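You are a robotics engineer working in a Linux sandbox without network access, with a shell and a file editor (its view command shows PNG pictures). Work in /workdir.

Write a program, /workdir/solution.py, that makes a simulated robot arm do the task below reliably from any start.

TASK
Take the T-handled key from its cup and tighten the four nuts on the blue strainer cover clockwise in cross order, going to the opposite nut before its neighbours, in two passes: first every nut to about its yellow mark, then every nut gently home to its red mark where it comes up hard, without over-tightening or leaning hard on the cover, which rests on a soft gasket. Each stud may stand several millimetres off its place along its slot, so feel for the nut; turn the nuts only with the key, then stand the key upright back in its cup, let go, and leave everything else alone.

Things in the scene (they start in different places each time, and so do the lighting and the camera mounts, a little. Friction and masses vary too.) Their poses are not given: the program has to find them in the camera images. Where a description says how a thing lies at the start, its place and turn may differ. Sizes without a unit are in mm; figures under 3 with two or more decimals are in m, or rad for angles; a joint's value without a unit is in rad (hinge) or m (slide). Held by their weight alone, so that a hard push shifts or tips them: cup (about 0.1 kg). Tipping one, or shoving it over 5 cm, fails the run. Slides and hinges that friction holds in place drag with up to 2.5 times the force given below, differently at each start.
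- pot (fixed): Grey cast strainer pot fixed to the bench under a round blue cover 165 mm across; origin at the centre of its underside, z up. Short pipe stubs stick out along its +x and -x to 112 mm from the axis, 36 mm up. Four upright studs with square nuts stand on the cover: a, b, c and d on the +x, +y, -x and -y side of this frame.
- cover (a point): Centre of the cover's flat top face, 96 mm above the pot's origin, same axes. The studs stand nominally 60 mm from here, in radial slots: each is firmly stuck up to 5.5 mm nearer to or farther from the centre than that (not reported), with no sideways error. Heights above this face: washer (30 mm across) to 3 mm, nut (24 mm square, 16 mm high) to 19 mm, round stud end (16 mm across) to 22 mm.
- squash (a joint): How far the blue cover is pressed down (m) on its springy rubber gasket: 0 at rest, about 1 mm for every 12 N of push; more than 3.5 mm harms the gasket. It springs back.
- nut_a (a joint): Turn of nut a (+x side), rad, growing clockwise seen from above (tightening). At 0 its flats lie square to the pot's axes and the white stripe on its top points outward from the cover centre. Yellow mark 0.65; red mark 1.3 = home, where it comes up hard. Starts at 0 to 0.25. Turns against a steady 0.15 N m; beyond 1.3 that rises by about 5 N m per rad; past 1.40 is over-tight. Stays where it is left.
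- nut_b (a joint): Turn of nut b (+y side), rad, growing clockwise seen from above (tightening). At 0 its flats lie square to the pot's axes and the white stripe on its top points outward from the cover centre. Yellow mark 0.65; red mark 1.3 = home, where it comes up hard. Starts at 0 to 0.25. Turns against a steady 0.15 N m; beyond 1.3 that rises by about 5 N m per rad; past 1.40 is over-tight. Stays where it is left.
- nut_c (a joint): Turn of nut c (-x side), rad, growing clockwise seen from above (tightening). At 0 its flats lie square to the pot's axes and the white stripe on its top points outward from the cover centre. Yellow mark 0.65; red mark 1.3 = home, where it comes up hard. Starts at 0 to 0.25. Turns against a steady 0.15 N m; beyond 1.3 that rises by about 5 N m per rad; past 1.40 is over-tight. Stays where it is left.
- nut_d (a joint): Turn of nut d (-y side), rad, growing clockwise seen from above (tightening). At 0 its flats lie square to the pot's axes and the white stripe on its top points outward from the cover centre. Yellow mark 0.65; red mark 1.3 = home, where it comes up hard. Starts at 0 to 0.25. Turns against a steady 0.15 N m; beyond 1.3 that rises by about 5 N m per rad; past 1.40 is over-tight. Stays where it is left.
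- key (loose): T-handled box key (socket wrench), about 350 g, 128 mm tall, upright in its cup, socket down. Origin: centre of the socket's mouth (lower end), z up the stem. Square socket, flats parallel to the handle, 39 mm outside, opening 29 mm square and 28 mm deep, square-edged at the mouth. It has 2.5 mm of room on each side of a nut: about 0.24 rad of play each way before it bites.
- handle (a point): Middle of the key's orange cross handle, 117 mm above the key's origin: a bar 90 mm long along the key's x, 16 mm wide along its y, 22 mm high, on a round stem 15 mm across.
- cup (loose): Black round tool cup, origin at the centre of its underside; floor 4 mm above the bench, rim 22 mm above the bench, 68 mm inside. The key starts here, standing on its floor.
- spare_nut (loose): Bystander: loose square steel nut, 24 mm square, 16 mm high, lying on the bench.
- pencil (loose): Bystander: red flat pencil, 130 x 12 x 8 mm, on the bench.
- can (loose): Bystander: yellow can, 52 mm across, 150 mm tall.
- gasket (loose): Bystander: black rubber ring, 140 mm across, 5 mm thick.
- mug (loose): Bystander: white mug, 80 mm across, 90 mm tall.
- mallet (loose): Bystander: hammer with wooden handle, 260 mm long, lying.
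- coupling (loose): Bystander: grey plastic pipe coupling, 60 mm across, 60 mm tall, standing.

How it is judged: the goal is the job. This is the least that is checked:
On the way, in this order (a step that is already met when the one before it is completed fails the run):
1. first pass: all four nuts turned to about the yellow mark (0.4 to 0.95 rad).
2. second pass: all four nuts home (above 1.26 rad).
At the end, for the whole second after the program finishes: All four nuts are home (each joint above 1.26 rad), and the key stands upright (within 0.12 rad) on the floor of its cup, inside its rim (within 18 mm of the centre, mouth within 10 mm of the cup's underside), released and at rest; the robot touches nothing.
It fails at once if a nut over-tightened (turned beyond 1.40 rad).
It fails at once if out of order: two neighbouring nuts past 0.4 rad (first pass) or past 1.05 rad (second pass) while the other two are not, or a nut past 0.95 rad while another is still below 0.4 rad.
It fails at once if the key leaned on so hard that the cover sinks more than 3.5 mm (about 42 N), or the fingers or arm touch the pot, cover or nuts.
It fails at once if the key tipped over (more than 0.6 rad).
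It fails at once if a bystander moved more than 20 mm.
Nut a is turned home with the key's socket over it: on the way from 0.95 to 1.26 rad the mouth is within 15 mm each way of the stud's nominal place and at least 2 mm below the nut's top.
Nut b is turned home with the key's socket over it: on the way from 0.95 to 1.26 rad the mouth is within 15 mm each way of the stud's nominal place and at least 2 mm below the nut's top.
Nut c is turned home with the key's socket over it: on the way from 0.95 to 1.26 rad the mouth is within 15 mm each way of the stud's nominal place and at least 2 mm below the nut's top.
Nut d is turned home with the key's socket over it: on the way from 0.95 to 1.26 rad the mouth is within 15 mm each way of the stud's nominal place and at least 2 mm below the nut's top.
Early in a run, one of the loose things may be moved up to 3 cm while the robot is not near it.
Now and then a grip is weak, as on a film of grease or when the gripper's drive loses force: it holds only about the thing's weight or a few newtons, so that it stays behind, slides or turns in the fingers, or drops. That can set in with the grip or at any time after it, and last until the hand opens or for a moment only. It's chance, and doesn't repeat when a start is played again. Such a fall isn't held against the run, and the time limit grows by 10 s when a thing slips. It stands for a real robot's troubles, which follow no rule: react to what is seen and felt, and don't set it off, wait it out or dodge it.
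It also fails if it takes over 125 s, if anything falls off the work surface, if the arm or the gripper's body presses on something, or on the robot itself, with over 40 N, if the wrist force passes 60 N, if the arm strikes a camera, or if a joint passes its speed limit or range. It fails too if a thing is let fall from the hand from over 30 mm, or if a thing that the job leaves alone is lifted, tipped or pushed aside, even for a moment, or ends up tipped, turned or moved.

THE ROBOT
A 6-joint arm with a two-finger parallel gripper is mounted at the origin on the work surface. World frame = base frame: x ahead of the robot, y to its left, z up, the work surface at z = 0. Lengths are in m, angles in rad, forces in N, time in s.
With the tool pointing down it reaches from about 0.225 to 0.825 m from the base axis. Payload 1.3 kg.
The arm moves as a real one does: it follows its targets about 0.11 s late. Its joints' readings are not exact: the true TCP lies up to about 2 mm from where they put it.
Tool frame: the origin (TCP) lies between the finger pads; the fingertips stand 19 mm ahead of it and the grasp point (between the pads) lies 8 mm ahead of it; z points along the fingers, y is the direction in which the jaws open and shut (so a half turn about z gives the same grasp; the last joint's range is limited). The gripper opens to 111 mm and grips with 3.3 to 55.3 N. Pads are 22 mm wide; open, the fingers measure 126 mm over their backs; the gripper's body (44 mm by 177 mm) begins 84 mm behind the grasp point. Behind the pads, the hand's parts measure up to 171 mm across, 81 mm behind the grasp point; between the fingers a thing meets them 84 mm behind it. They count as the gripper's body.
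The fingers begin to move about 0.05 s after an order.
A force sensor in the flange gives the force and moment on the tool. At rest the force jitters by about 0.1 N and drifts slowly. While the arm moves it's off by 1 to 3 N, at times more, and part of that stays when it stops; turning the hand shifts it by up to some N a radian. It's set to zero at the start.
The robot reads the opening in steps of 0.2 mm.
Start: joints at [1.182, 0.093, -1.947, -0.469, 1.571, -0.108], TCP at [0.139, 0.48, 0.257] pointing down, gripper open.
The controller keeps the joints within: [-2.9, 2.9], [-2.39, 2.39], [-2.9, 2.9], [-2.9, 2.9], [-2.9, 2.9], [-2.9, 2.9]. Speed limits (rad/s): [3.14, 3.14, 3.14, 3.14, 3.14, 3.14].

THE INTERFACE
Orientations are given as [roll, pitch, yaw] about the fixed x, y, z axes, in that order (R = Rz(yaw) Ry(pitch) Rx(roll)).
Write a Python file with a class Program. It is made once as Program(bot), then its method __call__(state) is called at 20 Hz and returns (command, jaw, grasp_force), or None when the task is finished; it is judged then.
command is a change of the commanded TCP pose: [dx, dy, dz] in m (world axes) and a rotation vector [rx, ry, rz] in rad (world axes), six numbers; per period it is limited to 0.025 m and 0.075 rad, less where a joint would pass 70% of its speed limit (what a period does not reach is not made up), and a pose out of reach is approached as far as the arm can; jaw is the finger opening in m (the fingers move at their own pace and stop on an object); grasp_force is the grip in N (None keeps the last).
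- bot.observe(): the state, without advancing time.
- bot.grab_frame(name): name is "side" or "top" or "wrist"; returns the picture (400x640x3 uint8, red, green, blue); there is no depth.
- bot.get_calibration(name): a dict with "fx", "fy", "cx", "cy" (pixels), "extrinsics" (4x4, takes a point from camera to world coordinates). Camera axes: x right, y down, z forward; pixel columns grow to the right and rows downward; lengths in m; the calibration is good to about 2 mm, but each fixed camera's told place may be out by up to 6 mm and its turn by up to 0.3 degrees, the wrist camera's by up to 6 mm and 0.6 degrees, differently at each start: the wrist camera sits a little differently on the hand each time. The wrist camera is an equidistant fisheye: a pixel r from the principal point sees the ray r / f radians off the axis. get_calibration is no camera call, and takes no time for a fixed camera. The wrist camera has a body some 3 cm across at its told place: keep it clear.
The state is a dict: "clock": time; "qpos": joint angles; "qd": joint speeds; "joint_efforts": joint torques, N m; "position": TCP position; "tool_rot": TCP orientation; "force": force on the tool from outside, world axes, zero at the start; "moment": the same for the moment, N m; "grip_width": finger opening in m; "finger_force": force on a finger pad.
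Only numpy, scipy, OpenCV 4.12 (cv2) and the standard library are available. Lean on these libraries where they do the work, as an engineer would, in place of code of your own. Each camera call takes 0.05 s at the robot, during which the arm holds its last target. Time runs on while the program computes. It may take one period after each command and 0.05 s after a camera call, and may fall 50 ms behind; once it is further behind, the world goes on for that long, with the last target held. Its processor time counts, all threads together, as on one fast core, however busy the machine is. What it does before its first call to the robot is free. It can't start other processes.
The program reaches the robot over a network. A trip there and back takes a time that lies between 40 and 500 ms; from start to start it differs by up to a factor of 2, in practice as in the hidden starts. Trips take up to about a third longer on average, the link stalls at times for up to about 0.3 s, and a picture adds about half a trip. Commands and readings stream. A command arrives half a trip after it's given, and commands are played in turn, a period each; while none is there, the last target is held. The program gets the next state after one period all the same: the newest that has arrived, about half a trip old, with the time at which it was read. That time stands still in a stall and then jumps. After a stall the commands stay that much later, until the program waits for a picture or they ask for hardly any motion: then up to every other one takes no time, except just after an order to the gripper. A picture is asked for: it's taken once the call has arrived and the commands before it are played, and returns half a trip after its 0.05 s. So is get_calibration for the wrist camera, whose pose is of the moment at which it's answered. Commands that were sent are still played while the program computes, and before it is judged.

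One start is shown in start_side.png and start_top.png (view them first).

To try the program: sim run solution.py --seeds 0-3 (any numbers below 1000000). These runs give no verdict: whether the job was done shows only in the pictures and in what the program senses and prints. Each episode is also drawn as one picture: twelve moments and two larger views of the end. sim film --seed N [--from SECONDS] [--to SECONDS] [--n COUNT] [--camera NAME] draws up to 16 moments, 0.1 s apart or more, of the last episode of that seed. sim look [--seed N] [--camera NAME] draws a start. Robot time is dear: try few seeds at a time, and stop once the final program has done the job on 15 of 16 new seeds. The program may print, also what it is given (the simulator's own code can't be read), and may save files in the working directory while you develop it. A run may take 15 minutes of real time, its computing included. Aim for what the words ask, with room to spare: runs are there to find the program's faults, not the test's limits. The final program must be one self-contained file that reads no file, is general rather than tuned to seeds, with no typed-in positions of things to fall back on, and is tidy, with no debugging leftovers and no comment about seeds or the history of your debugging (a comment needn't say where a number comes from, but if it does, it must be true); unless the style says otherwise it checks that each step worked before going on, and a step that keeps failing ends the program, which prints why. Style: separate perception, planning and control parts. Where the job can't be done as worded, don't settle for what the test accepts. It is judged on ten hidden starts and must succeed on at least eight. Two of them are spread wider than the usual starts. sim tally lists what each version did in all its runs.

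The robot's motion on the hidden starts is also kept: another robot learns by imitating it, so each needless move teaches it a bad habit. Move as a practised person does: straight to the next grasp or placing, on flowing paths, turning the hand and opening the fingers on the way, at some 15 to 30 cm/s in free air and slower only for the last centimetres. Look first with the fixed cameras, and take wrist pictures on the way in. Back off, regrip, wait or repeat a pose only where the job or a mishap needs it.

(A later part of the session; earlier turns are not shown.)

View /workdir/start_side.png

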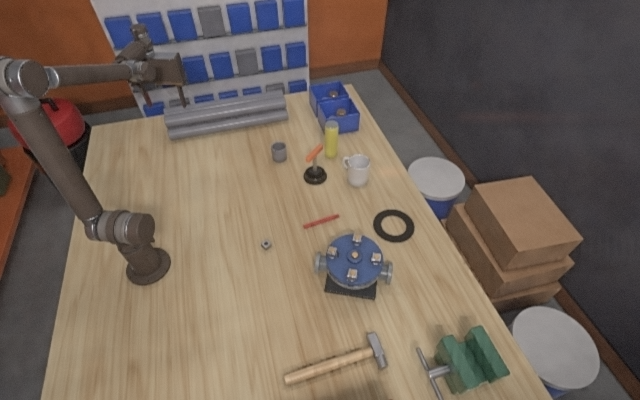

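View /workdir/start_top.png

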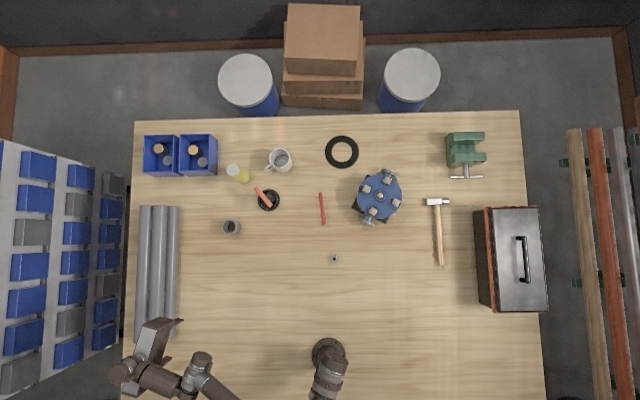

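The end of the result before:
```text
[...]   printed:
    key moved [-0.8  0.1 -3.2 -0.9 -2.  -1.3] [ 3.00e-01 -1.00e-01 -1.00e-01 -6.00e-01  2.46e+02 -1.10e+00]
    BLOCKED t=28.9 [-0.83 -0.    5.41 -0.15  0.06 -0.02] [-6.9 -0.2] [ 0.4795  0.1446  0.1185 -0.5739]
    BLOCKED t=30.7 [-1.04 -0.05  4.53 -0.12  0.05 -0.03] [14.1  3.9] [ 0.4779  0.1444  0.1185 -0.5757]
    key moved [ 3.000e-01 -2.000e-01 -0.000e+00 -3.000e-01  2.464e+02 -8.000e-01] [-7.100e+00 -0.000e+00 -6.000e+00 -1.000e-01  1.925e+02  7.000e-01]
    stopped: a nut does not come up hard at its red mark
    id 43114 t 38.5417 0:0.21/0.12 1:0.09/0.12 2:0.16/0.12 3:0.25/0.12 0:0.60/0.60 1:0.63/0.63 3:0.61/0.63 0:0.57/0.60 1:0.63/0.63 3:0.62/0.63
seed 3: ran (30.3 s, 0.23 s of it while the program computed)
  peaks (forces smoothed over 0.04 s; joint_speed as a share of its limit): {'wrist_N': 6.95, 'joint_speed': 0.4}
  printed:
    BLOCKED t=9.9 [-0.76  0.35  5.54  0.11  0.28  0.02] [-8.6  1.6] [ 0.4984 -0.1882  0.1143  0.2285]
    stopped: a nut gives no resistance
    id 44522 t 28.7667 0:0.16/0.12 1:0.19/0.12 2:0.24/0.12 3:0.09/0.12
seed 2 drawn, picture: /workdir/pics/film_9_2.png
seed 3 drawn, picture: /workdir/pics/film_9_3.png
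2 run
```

```bash
cd /workdir; python3 stats.py 43114 44522; python3 show.py 44522; echo; python3 show.py 44522 4.8 6 2; python3 show.py 44522 8 13 2;  python3 show.py 44522 20 26 3
```

```text
43114 T 38.5 pics 5 trip~0.31 cupshift [-0.2  0.4] potshift [ 0.1 -0.3]
  t 11.8 in 0.16 bite 0.43 max 0.855 run 0.34 pk 0.35 track [ 1.1 -1.5] centre-entry [-0.9  1. ] centre [-56.3  -0.6] z 102.3 Fin 0.8 Fturn 1.6 Fz 1.7 Fout 1.4
  t 15.7 in 0.20 bite 0.45 max 0.870 run 0.33 pk 0.35 track [ 0.8 -0. ] centre-entry [-0.4  0.1] centre [62.3  0.9] z 102.4 Fin 0.7 Fturn 1.6 Fz 1.6 Fout 1.2
  t 19.5 in 0.25 bite 0.51 max 0.895 run 0.33 pk 0.34 track [ 0.2 -0.6] centre-entry [0.3 0.7] centre [  0.9 -58. ] z 102.5 Fin 0.4 Fturn 1.3 Fz 1.7 Fout 1.6
  t 23.4 in 0.08 bite 0.38 max 0.900 run 0.28 pk 0.30 track [0.1 0.8] centre-entry [ 0.1 -1.5] centre [-0.3 58.6] z 102.0 Fin 0.5 Fturn 2.3 Fz 1.6 Fout 1.9
  t 29.0 in 0.58 bite 0.58 max 0.591 run 0.15 pk 0.15 track [ 1.  -5.4] centre-entry [1.1 2.7] centre [-54.4  -3.4] z 110.2 Fin 6.3 Fturn 4.9 Fz -1.7 Fout 6.3
  t 31.0 in 0.58 bite 0.58 max 0.596 run 0.12 pk 0.22 track [ 5.2 -8.8] centre-entry [0.7 0.9] centre [-55.9  -7.1] z 110.5 Fin 13.3 Fturn 5.0 Fz -8.0 Fout 0.0
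44522 T 28.8 pics 3 trip~0.20 cupshift [0.3 0.1] potshift [0. 0.]
  t  9.7 in 0.24 bite 0.00 max 0.239 run 0.00 pk 0.05 track [-0.3 -3.8] centre-entry [0.9 1.1] centre [-51.3 -28.5] z 113.6 Fin 8.6 Fturn 2.6 Fz 9.9 Fout 0.1
  t 11.5 in 0.23 bite 0.53 max 0.873 run 0.36 pk 0.38 track [ 1.6 -0.1] centre-entry [ 0.5 -0.5] centre [-52.7 -25.9] z 104.8 Fin 0.7 Fturn 2.8 Fz 0.7 Fout 3.0
  t 15.3 in 0.15 bite 0.44 max 0.862 run 0.35 pk 0.36 track [0.8 0.3] centre-entry [-1.8 -0.8] centre [54.5 27.1] z 102.6 Fin 0.5 Fturn 2.4 Fz 0.8 Fout 1.1
  t 18.9 in 0.08 bite 0.38 max 0.872 run 0.24 pk 0.25 track [ 0.1 -0.2] centre-entry [-0.5  0.1] centre [ 23.9 -49. ] z 103.0 Fin 0.6 Fturn 2.2 Fz 0.9 Fout 1.8
0.5 ain/run/survey mnt [0. 0. 0. 0. 0. 0.] jit [0. 0. 0.] pot [ 548.  -162.     0.   462.6    0.     0.     0.     0. ] key [  414.2    59.8   121.      0.      0.  -2489.9] cup [0. 0.] 0.12 0.12 0.12 0.12
3.6 _key/fetch_key mnt [-0.5 -0.6  0.9  1.9 -0.4  1.2] jit [ 0.  -0.   0.4] pot [ 548.  -162.     0.   462.6    0.     0.     0.     0. ] key [412.7  65.6 120.9   0.   -0.1 665.9] cup [413.4  66.1] 0.12 0.12 0.12 0.12
8.2 /look_at_cover mnt [-0.5 -0.3  0.8  3.6 -0.4  1.4] jit [-0.   0.  -0.1] pot [ 548.9 -158.5    0.2  460.6    2.     2.3   -2.1   -5.4] key [ 1.   0.1 -3.2 -0.7  0.4 -0. ] cup [413.7  66.2] 0.16 0.19 0.24 0.09
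0.0 with_key/fetch_key/glide; 3.0 with_key/fetch_key/look/hold; 3.2 with_key/fetch_key/glide; 4.5 with_key/fetch_key/hold_until; 5.0 with_key/inspect_cover/view_nut/glide; 7.5 with_key/inspect_cover/look_at_cover/look/hold; 7.8 with_key/first_pass/seat/move_over/glide; 8.9 with_key/first_pass/seat/lower; 9.9 with_key/first_pass/seat/glide; 10.3 with_key/first_pass/seat/hold_until; 10.9 with_key/first_pass/seat/lower; 11.7 with_key/first_pass/turn_to/turn_towards; 12.6 with_key/first_pass/seat/move_over/glide; 14.4 with_key/first_pass/seat/lower; 15.4 with_key/first_pass/turn_to/turn_towards; 16.4 with_key/first_pass/seat/move_over/glide; 18.0 with_key/first_pass/seat/lower; 19.0 with_key/first_pass/turn_to/turn_towards; 20.1 with_key/first_pass/seat/move_over/glide; 21.8 with_key/first_pass/seat/lower; 22.8 with_key/first_pass/turn_to/turn_towards; 23.8 with_key/check_first_pass/first_pass/turn_to/turn_towards; 28.8 ; 
4.81 y/fetch_key/hold_until cmd [412.6  65.5 123.6] -0.666 meas [412.7  65.5 123.8] -0.666 F [ 0.3 -0.6 -0.1] M -0.02 0.01 -0.013 w 37.4 0
4.90 y/fetch_key/hold_until cmd [412.6  65.5 123.6] -0.666 meas [412.8  65.6 123.8] -0.666 F [-0.  -0.7 -0.1] M -0.02 0.00 0.001 w 23.8 0
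5.01 t_cover/view_nut/glide cmd [412.9  65.7   4.4] -0.203 meas [413.4  64.6   3.9] -0.203 F [ 0.5 -0.8 -0.4] M -0.02 -0.04 -0.001 w 15.8 55
5.11 t_cover/view_nut/glide cmd [412.9  65.7  10.2] -0.203 meas [413.3  64.6   3.9] -0.204 F [ 0.6 -1.1 -0.5] M -0.01 -0.06 -0.001 w 15.8 55
5.21 t_cover/view_nut/glide cmd [412.9  65.7  18.6] -0.203 meas [413.3  64.6   3.9] -0.204 F [ 0.5 -0.9 -0.6] M -0.02 -0.07 -0.012 w 15.8 55
5.31 t_cover/view_nut/glide cmd [412.9  65.7  27.6] -0.203 meas [413.3  64.7   3.9] -0.204 F [ 0.7 -0.8 -0.5] M -0.02 -0.08 0.007 w 15.8 55
5.40 t_cover/view_nut/glide cmd [412.9  65.7  37.5] -0.203 meas [412.8  64.7   4. ] -0.204 F [ 1.6 -0.5 -3.5] M -0.00 -0.19 -0.001 w 15.8 55
5.51 t_cover/view_nut/glide cmd [412.9  65.7  48.8] -0.203 meas [409.5  64.6   8.4] -0.203 F [-0.2 -1.  -5.3] M -0.03 0.09 0.004 w 15.8 55
5.61 t_cover/view_nut/glide cmd [412.9  65.7  61.9] -0.203 meas [410.5  64.8  17.6] -0.203 F [ 1.  -1.1 -3.6] M -0.02 -0.04 -0.005 w 15.8 55
5.71 t_cover/view_nut/glide cmd [412.9  65.7  77.2] -0.203 meas [408.6  64.8  25.9] -0.203 F [ 0.1 -0.2 -3.2] M -0.01 0.01 -0.019 w 15.8 55
5.81 t_cover/view_nut/glide cmd [413.   65.5  94.7] -0.203 meas [407.8  64.7  35.7] -0.203 F [ 0.4 -0.9 -4. ] M -0.01 -0.01 -0.026 w 15.8 55
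5.91 t_cover/view_nut/glide cmd [413.7  61.3 109.9] -0.198 meas [407.2  64.7  47.2] -0.203 F [-0.7 -0.6 -4.5] M -0.02 0.00 -0.016 w 15.8 55
8.32 s/seat/move_over/glide cmd [ 461.6 -200.   133.8] 0.131 meas [ 460.  -201.5  134.9] 0.122 F [ 0.3 -1.6 -3.8] M -0.02 -0.00 -0.018 w 15.8 55
8.42 s/seat/move_over/glide cmd [ 469.3 -196.6  133.7] 0.153 meas [ 460.  -201.5  134.8] 0.122 F [ 0.3 -1.5 -4. ] M -0.03 0.01 -0.032 w 15.8 55
8.52 s/seat/move_over/glide cmd [ 480.2 -191.7  133.2] 0.185 meas [ 460.  -201.5  134.9] 0.122 F [ 0.4 -1.3 -3.8] M -0.02 0.02 -0.007 w 15.8 55
8.62 s/seat/move_over/glide cmd [ 488.8 -187.9  132.2] 0.211 meas [ 460.1 -201.4  134. ] 0.127 F [ 0.4 -1.3 -3.4] M -0.04 -0.04 0.007 w 15.8 55
8.72 s/seat/move_over/glide cmd [ 494.6 -185.3  130.6] 0.228 meas [ 460.5 -201.2  130.9] 0.145 F [-1.5 -2.3 -4.9] M -0.18 0.22 -0.002 w 15.8 55
8.81 s/seat/move_over/glide cmd [ 497.  -184.3  128. ] 0.235 meas [ 470.1 -196.9  131.2] 0.168 F [ 0.  -1.8 -3.3] M -0.01 0.01 -0.003 w 15.8 55
8.92 /first_pass/seat/lower cmd [ 497.  -184.3  125.5] 0.235 meas [ 481.7 -191.5  130.9] 0.198 F [ 0.5 -2.  -3.8] M -0.02 -0.03 -0.007 w 15.8 55
9.02 /first_pass/seat/lower cmd [ 497.  -184.3  123. ] 0.235 meas [ 489.8 -185.8  129.3] 0.218 F [ 0.9 -1.6 -3.9] M -0.03 -0.03 -0.011 w 15.8 55
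9.12 /first_pass/seat/lower cmd [ 497.  -184.3  120.5] 0.235 meas [ 494.5 -181.6  127.3] 0.228 F [ 0.9 -1.8 -4. ] M -0.03 -0.00 -0.016 w 15.8 55
9.21 /first_pass/seat/lower cmd [ 497.  -184.3  118. ] 0.235 meas [ 497.1 -179.   125.7] 0.227 F [ 0.  -0.7 -3.6] M 0.04 0.03 -0.013 w 15.8 55
9.32 /first_pass/seat/lower cmd [ 497.  -184.3  115.5] 0.235 meas [ 497.7 -184.5  125.5] 0.230 F [-0.1 -1.9 -3.7] M -0.03 0.01 -0.011 w 15.8 55
9.40 /first_pass/seat/lower cmd [ 497.  -184.3  113. ] 0.235 meas [ 498.9 -186.5  125.1] 0.234 F [-0.  -1.6 -3.7] M -0.01 0.03 -0.011 w 15.8 55
9.51 /first_pass/seat/lower cmd [ 497.  -184.3  111.2] 0.235 meas [ 500.4 -185.7  123.2] 0.237 F [ 1.1 -1.6 -2.9] M 0.01 -0.04 -0.009 w 15.8 55
9.62 /first_pass/seat/lower cmd [ 497.  -184.3  110.5] 0.235 meas [ 497.6 -186.8  118.5] 0.237 F [ 0.1 -1.7 -3.6] M -0.03 0.03 -0.019 w 15.8 55
9.72 /first_pass/seat/lower cmd [ 497.  -184.3  110.3] 0.235 meas [ 496.6 -187.9  115.6] 0.237 F [ 0.4 -1.7 -3.3] M -0.03 0.02 -0.001 w 15.8 55
9.82 /first_pass/seat/lower cmd [ 497.  -184.3  109.8] 0.235 meas [ 497.6 -188.2  114.6] 0.237 F [ 0.1 -1.3 -0. ] M 0.05 0.20 -0.006 w 15.8 55
9.91 /first_pass/seat/glide cmd [ 497.  -184.3  110.5] 0.235 meas [ 498.4 -188.2  114.3] 0.232 F [-0.6 -1.4  2.5] M 0.10 0.30 0.003 w 15.8 55
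10.02 /first_pass/seat/glide cmd [ 496.8 -184.2  114.4] 0.235 meas [ 498.6 -188.3  114. ] 0.234 F [-1.1 -1.3  4.3] M 0.12 0.45 -0.000 w 15.8 55
10.12 /first_pass/seat/glide cmd [ 496.1 -184.1  118.2] 0.235 meas [ 498.7 -188.2  113.8] 0.234 F [-1.7 -1.6  6. ] M 0.04 0.59 0.010 w 15.8 55
10.22 /first_pass/seat/glide cmd [ 494.4 -183.8  120.2] 0.235 meas [ 498.9 -188.2  113.7] 0.233 F [-1.9 -1.7  6.5] M 0.05 0.70 0.016 w 15.8 55
10.31 t_pass/seat/hold_until cmd [ 494.1 -183.7  120.3] 0.235 meas [ 498.9 -188.2  113.7] 0.233 F [-2.  -1.9  6.5] M 0.05 0.72 0.026 w 15.8 55
10.42 t_pass/seat/hold_until cmd [ 494.1 -183.7  120.3] 0.235 meas [ 498.7 -188.1  113.9] 0.233 F [-1.6 -2.2  4.5] M -0.05 0.51 0.002 w 15.8 55
10.52 t_pass/seat/hold_until cmd [ 494.1 -183.7  120.3] 0.235 meas [ 495.6 -184.5  113.2] 0.233 F [ 0.2 -1.6 -2.8] M -0.05 -0.07 -0.018 w 15.8 55
10.62 t_pass/seat/hold_until cmd [ 494.1 -183.7  120.3] 0.235 meas [ 493.7 -182.8  113.6] 0.239 F [ 0.5 -2.4 -3.8] M -0.18 -0.10 -0.025 w 15.8 55
10.72 t_pass/seat/hold_until cmd [ 494.1 -183.7  120.3] 0.235 meas [ 492.3 -182.3  114.8] 0.238 F [ 0.5 -1.8 -4.3] M -0.02 0.02 -0.006 w 15.8 55
10.82 t_pass/seat/hold_until cmd [ 494.1 -183.7  120.3] 0.235 meas [ 492.4 -182.1  116.1] 0.236 F [ 0.4 -1.3 -3.9] M -0.02 0.01 -0.044 w 15.8 55
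10.91 /first_pass/seat/lower cmd [ 494.1 -183.7  117.8] 0.235 meas [ 493.5 -182.9  118.2] 0.236 F [ 0.4 -1.6 -3.4] M -0.04 -0.01 -0.013 w 15.8 55
11.02 /first_pass/seat/lower cmd [ 494.1 -183.7  115.3] 0.235 meas [ 493.9 -183.   119.3] 0.235 F [ 0.4 -1.4 -3.9] M -0.04 0.01 -0.012 w 15.8 55
11.12 /first_pass/seat/lower cmd [ 494.1 -183.7  112.8] 0.235 meas [ 494.  -183.1  119.7] 0.234 F [ 0.6 -1.4 -4. ] M -0.02 0.03 -0.011 w 15.8 55
11.22 /first_pass/seat/lower cmd [ 494.1 -183.7  111.1] 0.235 meas [ 493.9 -183.1  119.6] 0.234 F [ 0.2 -1.5 -4.1] M -0.02 0.02 -0.013 w 15.8 55
11.31 /first_pass/seat/lower cmd [ 494.1 -183.7  110.5] 0.235 meas [ 495.6 -183.9  120.5] 0.234 F [ 0.4 -1.3 -4.6] M -0.01 0.01 -0.016 w 15.8 55
11.41 /first_pass/seat/lower cmd [ 494.1 -183.7  110.3] 0.235 meas [ 498.2 -185.3  122. ] 0.234 F [ 0.7 -1.5 -3.2] M -0.04 -0.04 -0.016 w 15.8 55
11.52 /first_pass/seat/lower cmd [ 494.1 -183.7  110.2] 0.235 meas [ 496.7 -184.4  117.8] 0.234 F [ 0.4 -1.2 -3.9] M 0.01 0.02 -0.018 w 15.8 55
11.61 /first_pass/seat/lower cmd [ 494.1 -183.7  109.8] 0.235 meas [ 495.3 -183.7  114.2] 0.234 F [ 0.4 -1.3 -4. ] M -0.01 0.03 -0.022 w 15.8 55
11.72 s/turn_to/turn_towards cmd [ 494.1 -183.7  107.2] 0.245 meas [ 495.1 -183.9  112.6] 0.234 F [ 0.2 -1.3 -3.7] M -0.01 0.01 -0.014 w 15.8 55
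11.82 s/turn_to/turn_towards cmd [ 494.1 -183.7  104.6] 0.295 meas [ 494.6 -183.7  111.4] 0.234 F [ 0.1 -1.7 -4.1] M -0.03 0.02 -0.036 w 15.8 55
11.92 s/turn_to/turn_towards cmd [ 494.1 -183.7  103.7] 0.380 meas [ 494.5 -183.6  110.8] 0.234 F [ 0.6 -1.4 -3.6] M -0.02 0.01 -0.014 w 15.8 55
12.02 s/turn_to/turn_towards cmd [ 494.1 -183.7  103.3] 0.470 meas [ 494.7 -183.7  109.6] 0.235 F [ 0.4 -1.6 -3.4] M -0.02 0.01 -0.011 w 15.8 55
12.12 s/turn_to/turn_towards cmd [ 494.1 -183.7  103.2] 0.560 meas [ 494.1 -183.5  106.2] 0.264 F [ 0.6 -1.2 -3.3] M -0.03 0.00 -0.024 w 15.8 55
12.22 s/turn_to/turn_towards cmd [ 494.1 -183.7  103.2] 0.650 meas [ 494.6 -183.4  104.6] 0.321 F [ 0.3 -2.2 -3.2] M -0.10 -0.17 -0.011 w 15.8 55
12.32 s/turn_to/turn_towards cmd [ 494.1 -183.7  103.2] 0.740 meas [ 495.4 -183.9  104.5] 0.405 F [ 1.4 -2.2 -3.8] M -0.25 -0.40 0.002 w 15.8 55
12.42 s/turn_to/turn_towards cmd [ 494.1 -183.7  103.2] 0.830 meas [ 496.  -184.5  104.7] 0.493 F [ 2.5 -2.7 -4. ] M -0.32 -0.58 0.036 w 15.8 55
12.52 s/turn_to/turn_towards cmd [ 494.1 -183.7  103.2] 0.898 meas [ 496.1 -184.5  104.8] 0.575 F [ 1.9 -3.4 -3.7] M -0.34 -0.52 0.355 w 15.8 55
12.61 s/seat/move_over/glide cmd [ 494.1 -183.7  103.3] 0.891 meas [ 496.1 -184.4  104.8] 0.656 F [ 1.8 -3.5 -4.3] M -0.43 -0.49 0.341 w 15.8 55
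12.72 s/seat/move_over/glide cmd [ 494.1 -183.7  104.1] 0.820 meas [ 496.2 -184.4  104.8] 0.753 F [ 1.6 -2.6 -3.6] M -0.38 -0.45 0.363 w 15.8 55
12.82 s/seat/move_over/glide cmd [ 494.1 -183.7  105.5] 0.741 meas [ 496.2 -184.3  104.8] 0.836 F [ 1.2 -3.3 -4. ] M -0.35 -0.46 0.331 w 15.8 55
12.91 s/seat/move_over/glide cmd [ 494.1 -183.7  107.3] 0.688 meas [ 496.2 -184.3  104.8] 0.873 F [ 1.8 -3.  -4.1] M -0.34 -0.47 0.312 w 15.8 55
12.99 s/seat/move_over/glide cmd [ 494.1 -183.7  110. ] 0.669 meas [ 496.2 -184.3  104.8] 0.864 F [ 1.6 -3.  -4.1] M -0.34 -0.47 0.138 w 15.8 55
20.01 s/turn_to/turn_towards cmd [ 573.1 -207.4  103.2] 0.905 meas [ 572.7 -207.6  103. ] 0.588 F [-0.5 -2.1 -3.2] M -0.10 0.10 0.236 w 15.8 55
20.17 s/seat/move_over/glide cmd [ 573.1 -207.4  104.2] 0.806 meas [ 572.8 -207.5  103. ] 0.731 F [-0.4 -2.6 -3.7] M -0.06 0.12 0.231 w 15.8 55
20.32 s/seat/move_over/glide cmd [ 573.1 -207.4  106.5] 0.701 meas [ 572.8 -207.5  103. ] 0.852 F [-1.  -2.1 -3.6] M -0.05 0.12 0.215 w 15.8 55
20.47 s/seat/move_over/glide cmd [ 573.1 -207.4  110.5] 0.665 meas [ 572.8 -207.4  103. ] 0.854 F [-0.6 -2.7 -3.2] M -0.08 0.16 0.019 w 15.8 55
20.62 s/seat/move_over/glide cmd [ 573.1 -207.4  120.7] 0.665 meas [ 573.1 -207.2  103.1] 0.752 F [ 0.3 -2.2 -3.6] M -0.04 0.00 -0.020 w 15.8 55
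20.77 s/seat/move_over/glide cmd [ 572.5 -206.2  129.4] 0.659 meas [ 573.3 -206.6  102.9] 0.679 F [-0.6 -2.4 -4.1] M -0.02 0.02 -0.021 w 15.8 55
20.92 s/seat/move_over/glide cmd [ 566.5 -194.   135.1] 0.603 meas [ 572.1 -205.9  106.8] 0.663 F [ 0.1 -1.7 -4.4] M -0.02 0.05 0.005 w 15.8 55
21.06 s/seat/move_over/glide cmd [ 555.4 -171.6  137.6] 0.501 meas [ 574.8 -206.7  122.3] 0.661 F [ 0.1 -2.2 -3.8] M -0.05 -0.04 -0.020 w 15.8 55
21.20 s/seat/move_over/glide cmd [ 543.5 -147.7  137.9] 0.392 meas [ 571.3 -204.7  131.4] 0.643 F [ 0.8 -1.6 -5.1] M -0.00 0.07 -0.001 w 15.8 55
21.37 s/seat/move_over/glide cmd [ 533.6 -127.7  137. ] 0.300 meas [ 564.  -192.6  141.9] 0.567 F [ 0.1 -2.1 -3.5] M -0.04 -0.02 -0.032 w 15.8 55
21.52 s/seat/move_over/glide cmd [ 526.3 -113.1  134.9] 0.233 meas [ 552.8 -161.9  141.8] 0.457 F [ 1.  -0.6 -3.6] M 0.04 -0.02 -0.018 w 15.8 55
21.67 s/seat/move_over/glide cmd [ 522.  -104.3  131.2] 0.193 meas [ 542.  -138.3  142.1] 0.348 F [-0.  -1.4 -3. ] M -0.01 0.05 -0.004 w 15.8 55
21.82 /first_pass/seat/lower cmd [ 521.2 -102.7  126.8] 0.185 meas [ 533.9 -118.7  140.7] 0.268 F [ 0.3 -1.7 -3. ] M 0.01 0.05 -0.007 w 15.8 55
21.97 /first_pass/seat/lower cmd [ 521.2 -102.7  123. ] 0.185 meas [ 527.3 -106.8  136.9] 0.213 F [ 0.4 -0.4 -3.4] M 0.06 0.00 0.007 w 15.8 55
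22.12 /first_pass/seat/lower cmd [ 521.2 -102.7  119.2] 0.185 meas [ 522.5 -102.3  130.4] 0.188 F [ 0.5 -1.9 -4.2] M 0.00 0.01 -0.006 w 15.8 55
22.27 /first_pass/seat/lower cmd [ 521.2 -102.7  115.5] 0.185 meas [ 522.2 -102.9  128.3] 0.185 F [ 0.4 -1.2 -3.2] M -0.02 0.01 -0.005 w 15.8 55
22.42 /first_pass/seat/lower cmd [ 521.2 -102.7  111.9] 0.185 meas [ 522.3 -103.1  125.5] 0.185 F [ 0.4 -1.4 -2.8] M -0.01 -0.02 -0.009 w 15.8 55
22.57 /first_pass/seat/lower cmd [ 521.2 -102.7  110.5] 0.185 meas [ 521.3 -103.2  119.5] 0.185 F [ 0.3 -1.3 -3.3] M -0.00 0.00 -0.015 w 15.8 55
22.72 /first_pass/seat/lower cmd [ 521.2 -102.7  110. ] 0.185 meas [ 521.2 -103.1  114.6] 0.185 F [ 0.7 -1.4 -3.2] M -0.01 -0.01 -0.010 w 15.8 55
22.87 s/turn_to/turn_towards cmd [ 521.2 -102.7  105.6] 0.215 meas [ 521.  -103.   111.3] 0.185 F [ 0.4 -1.2 -4.1] M -0.03 0.02 -0.017 w 15.8 55
23.02 s/turn_to/turn_towards cmd [ 521.2 -102.7  103.7] 0.330 meas [ 521.2 -102.8  110.6] 0.184 F [ 0.9 -1.4 -3.6] M -0.03 -0.01 -0.004 w 15.8 55
23.17 s/turn_to/turn_towards cmd [ 521.2 -102.7  103.3] 0.465 meas [ 521.7 -102.9  108.7] 0.192 F [ 0.7 -1.5 -3.2] M -0.03 -0.01 -0.019 w 15.8 55
23.32 s/turn_to/turn_towards cmd [ 521.2 -102.7  103.2] 0.600 meas [ 520.6 -102.7  104.1] 0.265 F [ 1.3 -1.7 -3.5] M -0.01 -0.01 0.001 w 15.8 55
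23.47 s/turn_to/turn_towards cmd [ 521.2 -102.7  103.2] 0.735 meas [ 520.4 -103.8  103.2] 0.391 F [ 0.1 -1.2 -4.1] M -0.00 0.07 -0.015 w 15.8 55
23.62 s/turn_to/turn_towards cmd [ 521.2 -102.7  103.2] 0.870 meas [ 520.2 -103.6  102.8] 0.516 F [ 0.2 -1.4 -3.1] M 0.02 0.18 0.360 w 15.8 55
23.77 s/turn_to/turn_towards cmd [ 520.9 -103.   103.2] 0.914 meas [ 520.3 -103.6  102.8] 0.651 F [-0.3 -2.1 -3.3] M 0.02 0.19 0.349 w 15.8 55
23.92 s/turn_to/turn_towards cmd [ 520.5 -103.3  103.2] 0.919 meas [ 520.3 -103.5  102.8] 0.786 F [-0.4 -1.4 -2.9] M 0.02 0.20 0.350 w 15.8 55
24.05 s/turn_to/turn_towards cmd [ 520.4 -103.4  103.2] 0.920 meas [ 520.3 -103.4  102.8] 0.874 F [ 0.2 -1.9 -3. ] M 0.03 0.20 0.332 w 15.8 55
24.22 s/turn_to/turn_towards cmd [ 520.4 -103.4  103.2] 0.920 meas [ 520.3 -103.4  102.7] 0.907 F [-0.9 -2.2 -2.9] M 0.01 0.20 0.335 w 15.8 55
24.37 s/turn_to/turn_towards cmd [ 520.4 -103.4  103.2] 0.920 meas [ 520.3 -103.5  102.7] 0.913 F [-0.9 -1.9 -2.4] M 0.03 0.20 0.326 w 15.8 55
24.50 s/turn_to/turn_towards cmd [ 520.4 -103.4  103.2] 0.920 meas [ 520.3 -103.4  102.7] 0.915 F [-0.8 -2.  -2.3] M -0.03 0.20 0.336 w 15.8 55
24.67 s/turn_to/turn_towards cmd [ 520.4 -103.4  103.2] 0.920 meas [ 520.4 -103.4  102.7] 0.917 F [-0.6 -2.4 -2.2] M -0.08 0.24 0.349 w 15.8 55
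24.81 s/turn_to/turn_towards cmd [ 520.4 -103.4  103.2] 0.920 meas [ 520.4 -103.4  102.7] 0.918 F [-1.  -2.2 -2.2] M -0.06 0.26 0.330 w 15.8 55
24.97 s/turn_to/turn_towards cmd [ 520.4 -103.4  103.2] 0.920 meas [ 520.4 -103.4  102.7] 0.919 F [-0.9 -1.9 -2.2] M -0.03 0.25 0.327 w 15.8 55
25.12 s/turn_to/turn_towards cmd [ 520.4 -103.4  103.2] 0.920 meas [ 520.4 -103.4  102.6] 0.919 F [-1.1 -1.8 -2.2] M -0.00 0.28 0.332 w 15.8 55
25.27 s/turn_to/turn_towards cmd [ 520.4 -103.4  103.2] 0.920 meas [ 520.4 -103.4  102.7] 0.919 F [-0.9 -1.9 -2.1] M -0.02 0.28 0.355 w 15.8 55
25.41 s/turn_to/turn_towards cmd [ 520.4 -103.4  103.2] 0.920 meas [ 520.4 -103.4  102.6] 0.919 F [-0.9 -1.7 -2. ] M 0.00 0.25 0.337 w 15.8 55
25.56 s/turn_to/turn_towards cmd [ 520.4 -103.4  103.2] 0.920 meas [ 520.4 -103.4  102.7] 0.919 F [-0.9 -1.8 -2. ] M -0.00 0.25 0.337 w 15.8 55
25.72 s/turn_to/turn_towards cmd [ 520.4 -103.4  103.2] 0.920 meas [ 520.4 -103.4  102.6] 0.919 F [-0.8 -2.  -1.9] M -0.02 0.25 0.345 w 15.8 55
25.87 s/turn_to/turn_towards cmd [ 520.4 -103.4  103.2] 0.920 meas [ 520.4 -103.4  102.6] 0.919 F [-1.  -2.  -1.9] M -0.01 0.26 0.343 w 15.8 55
```

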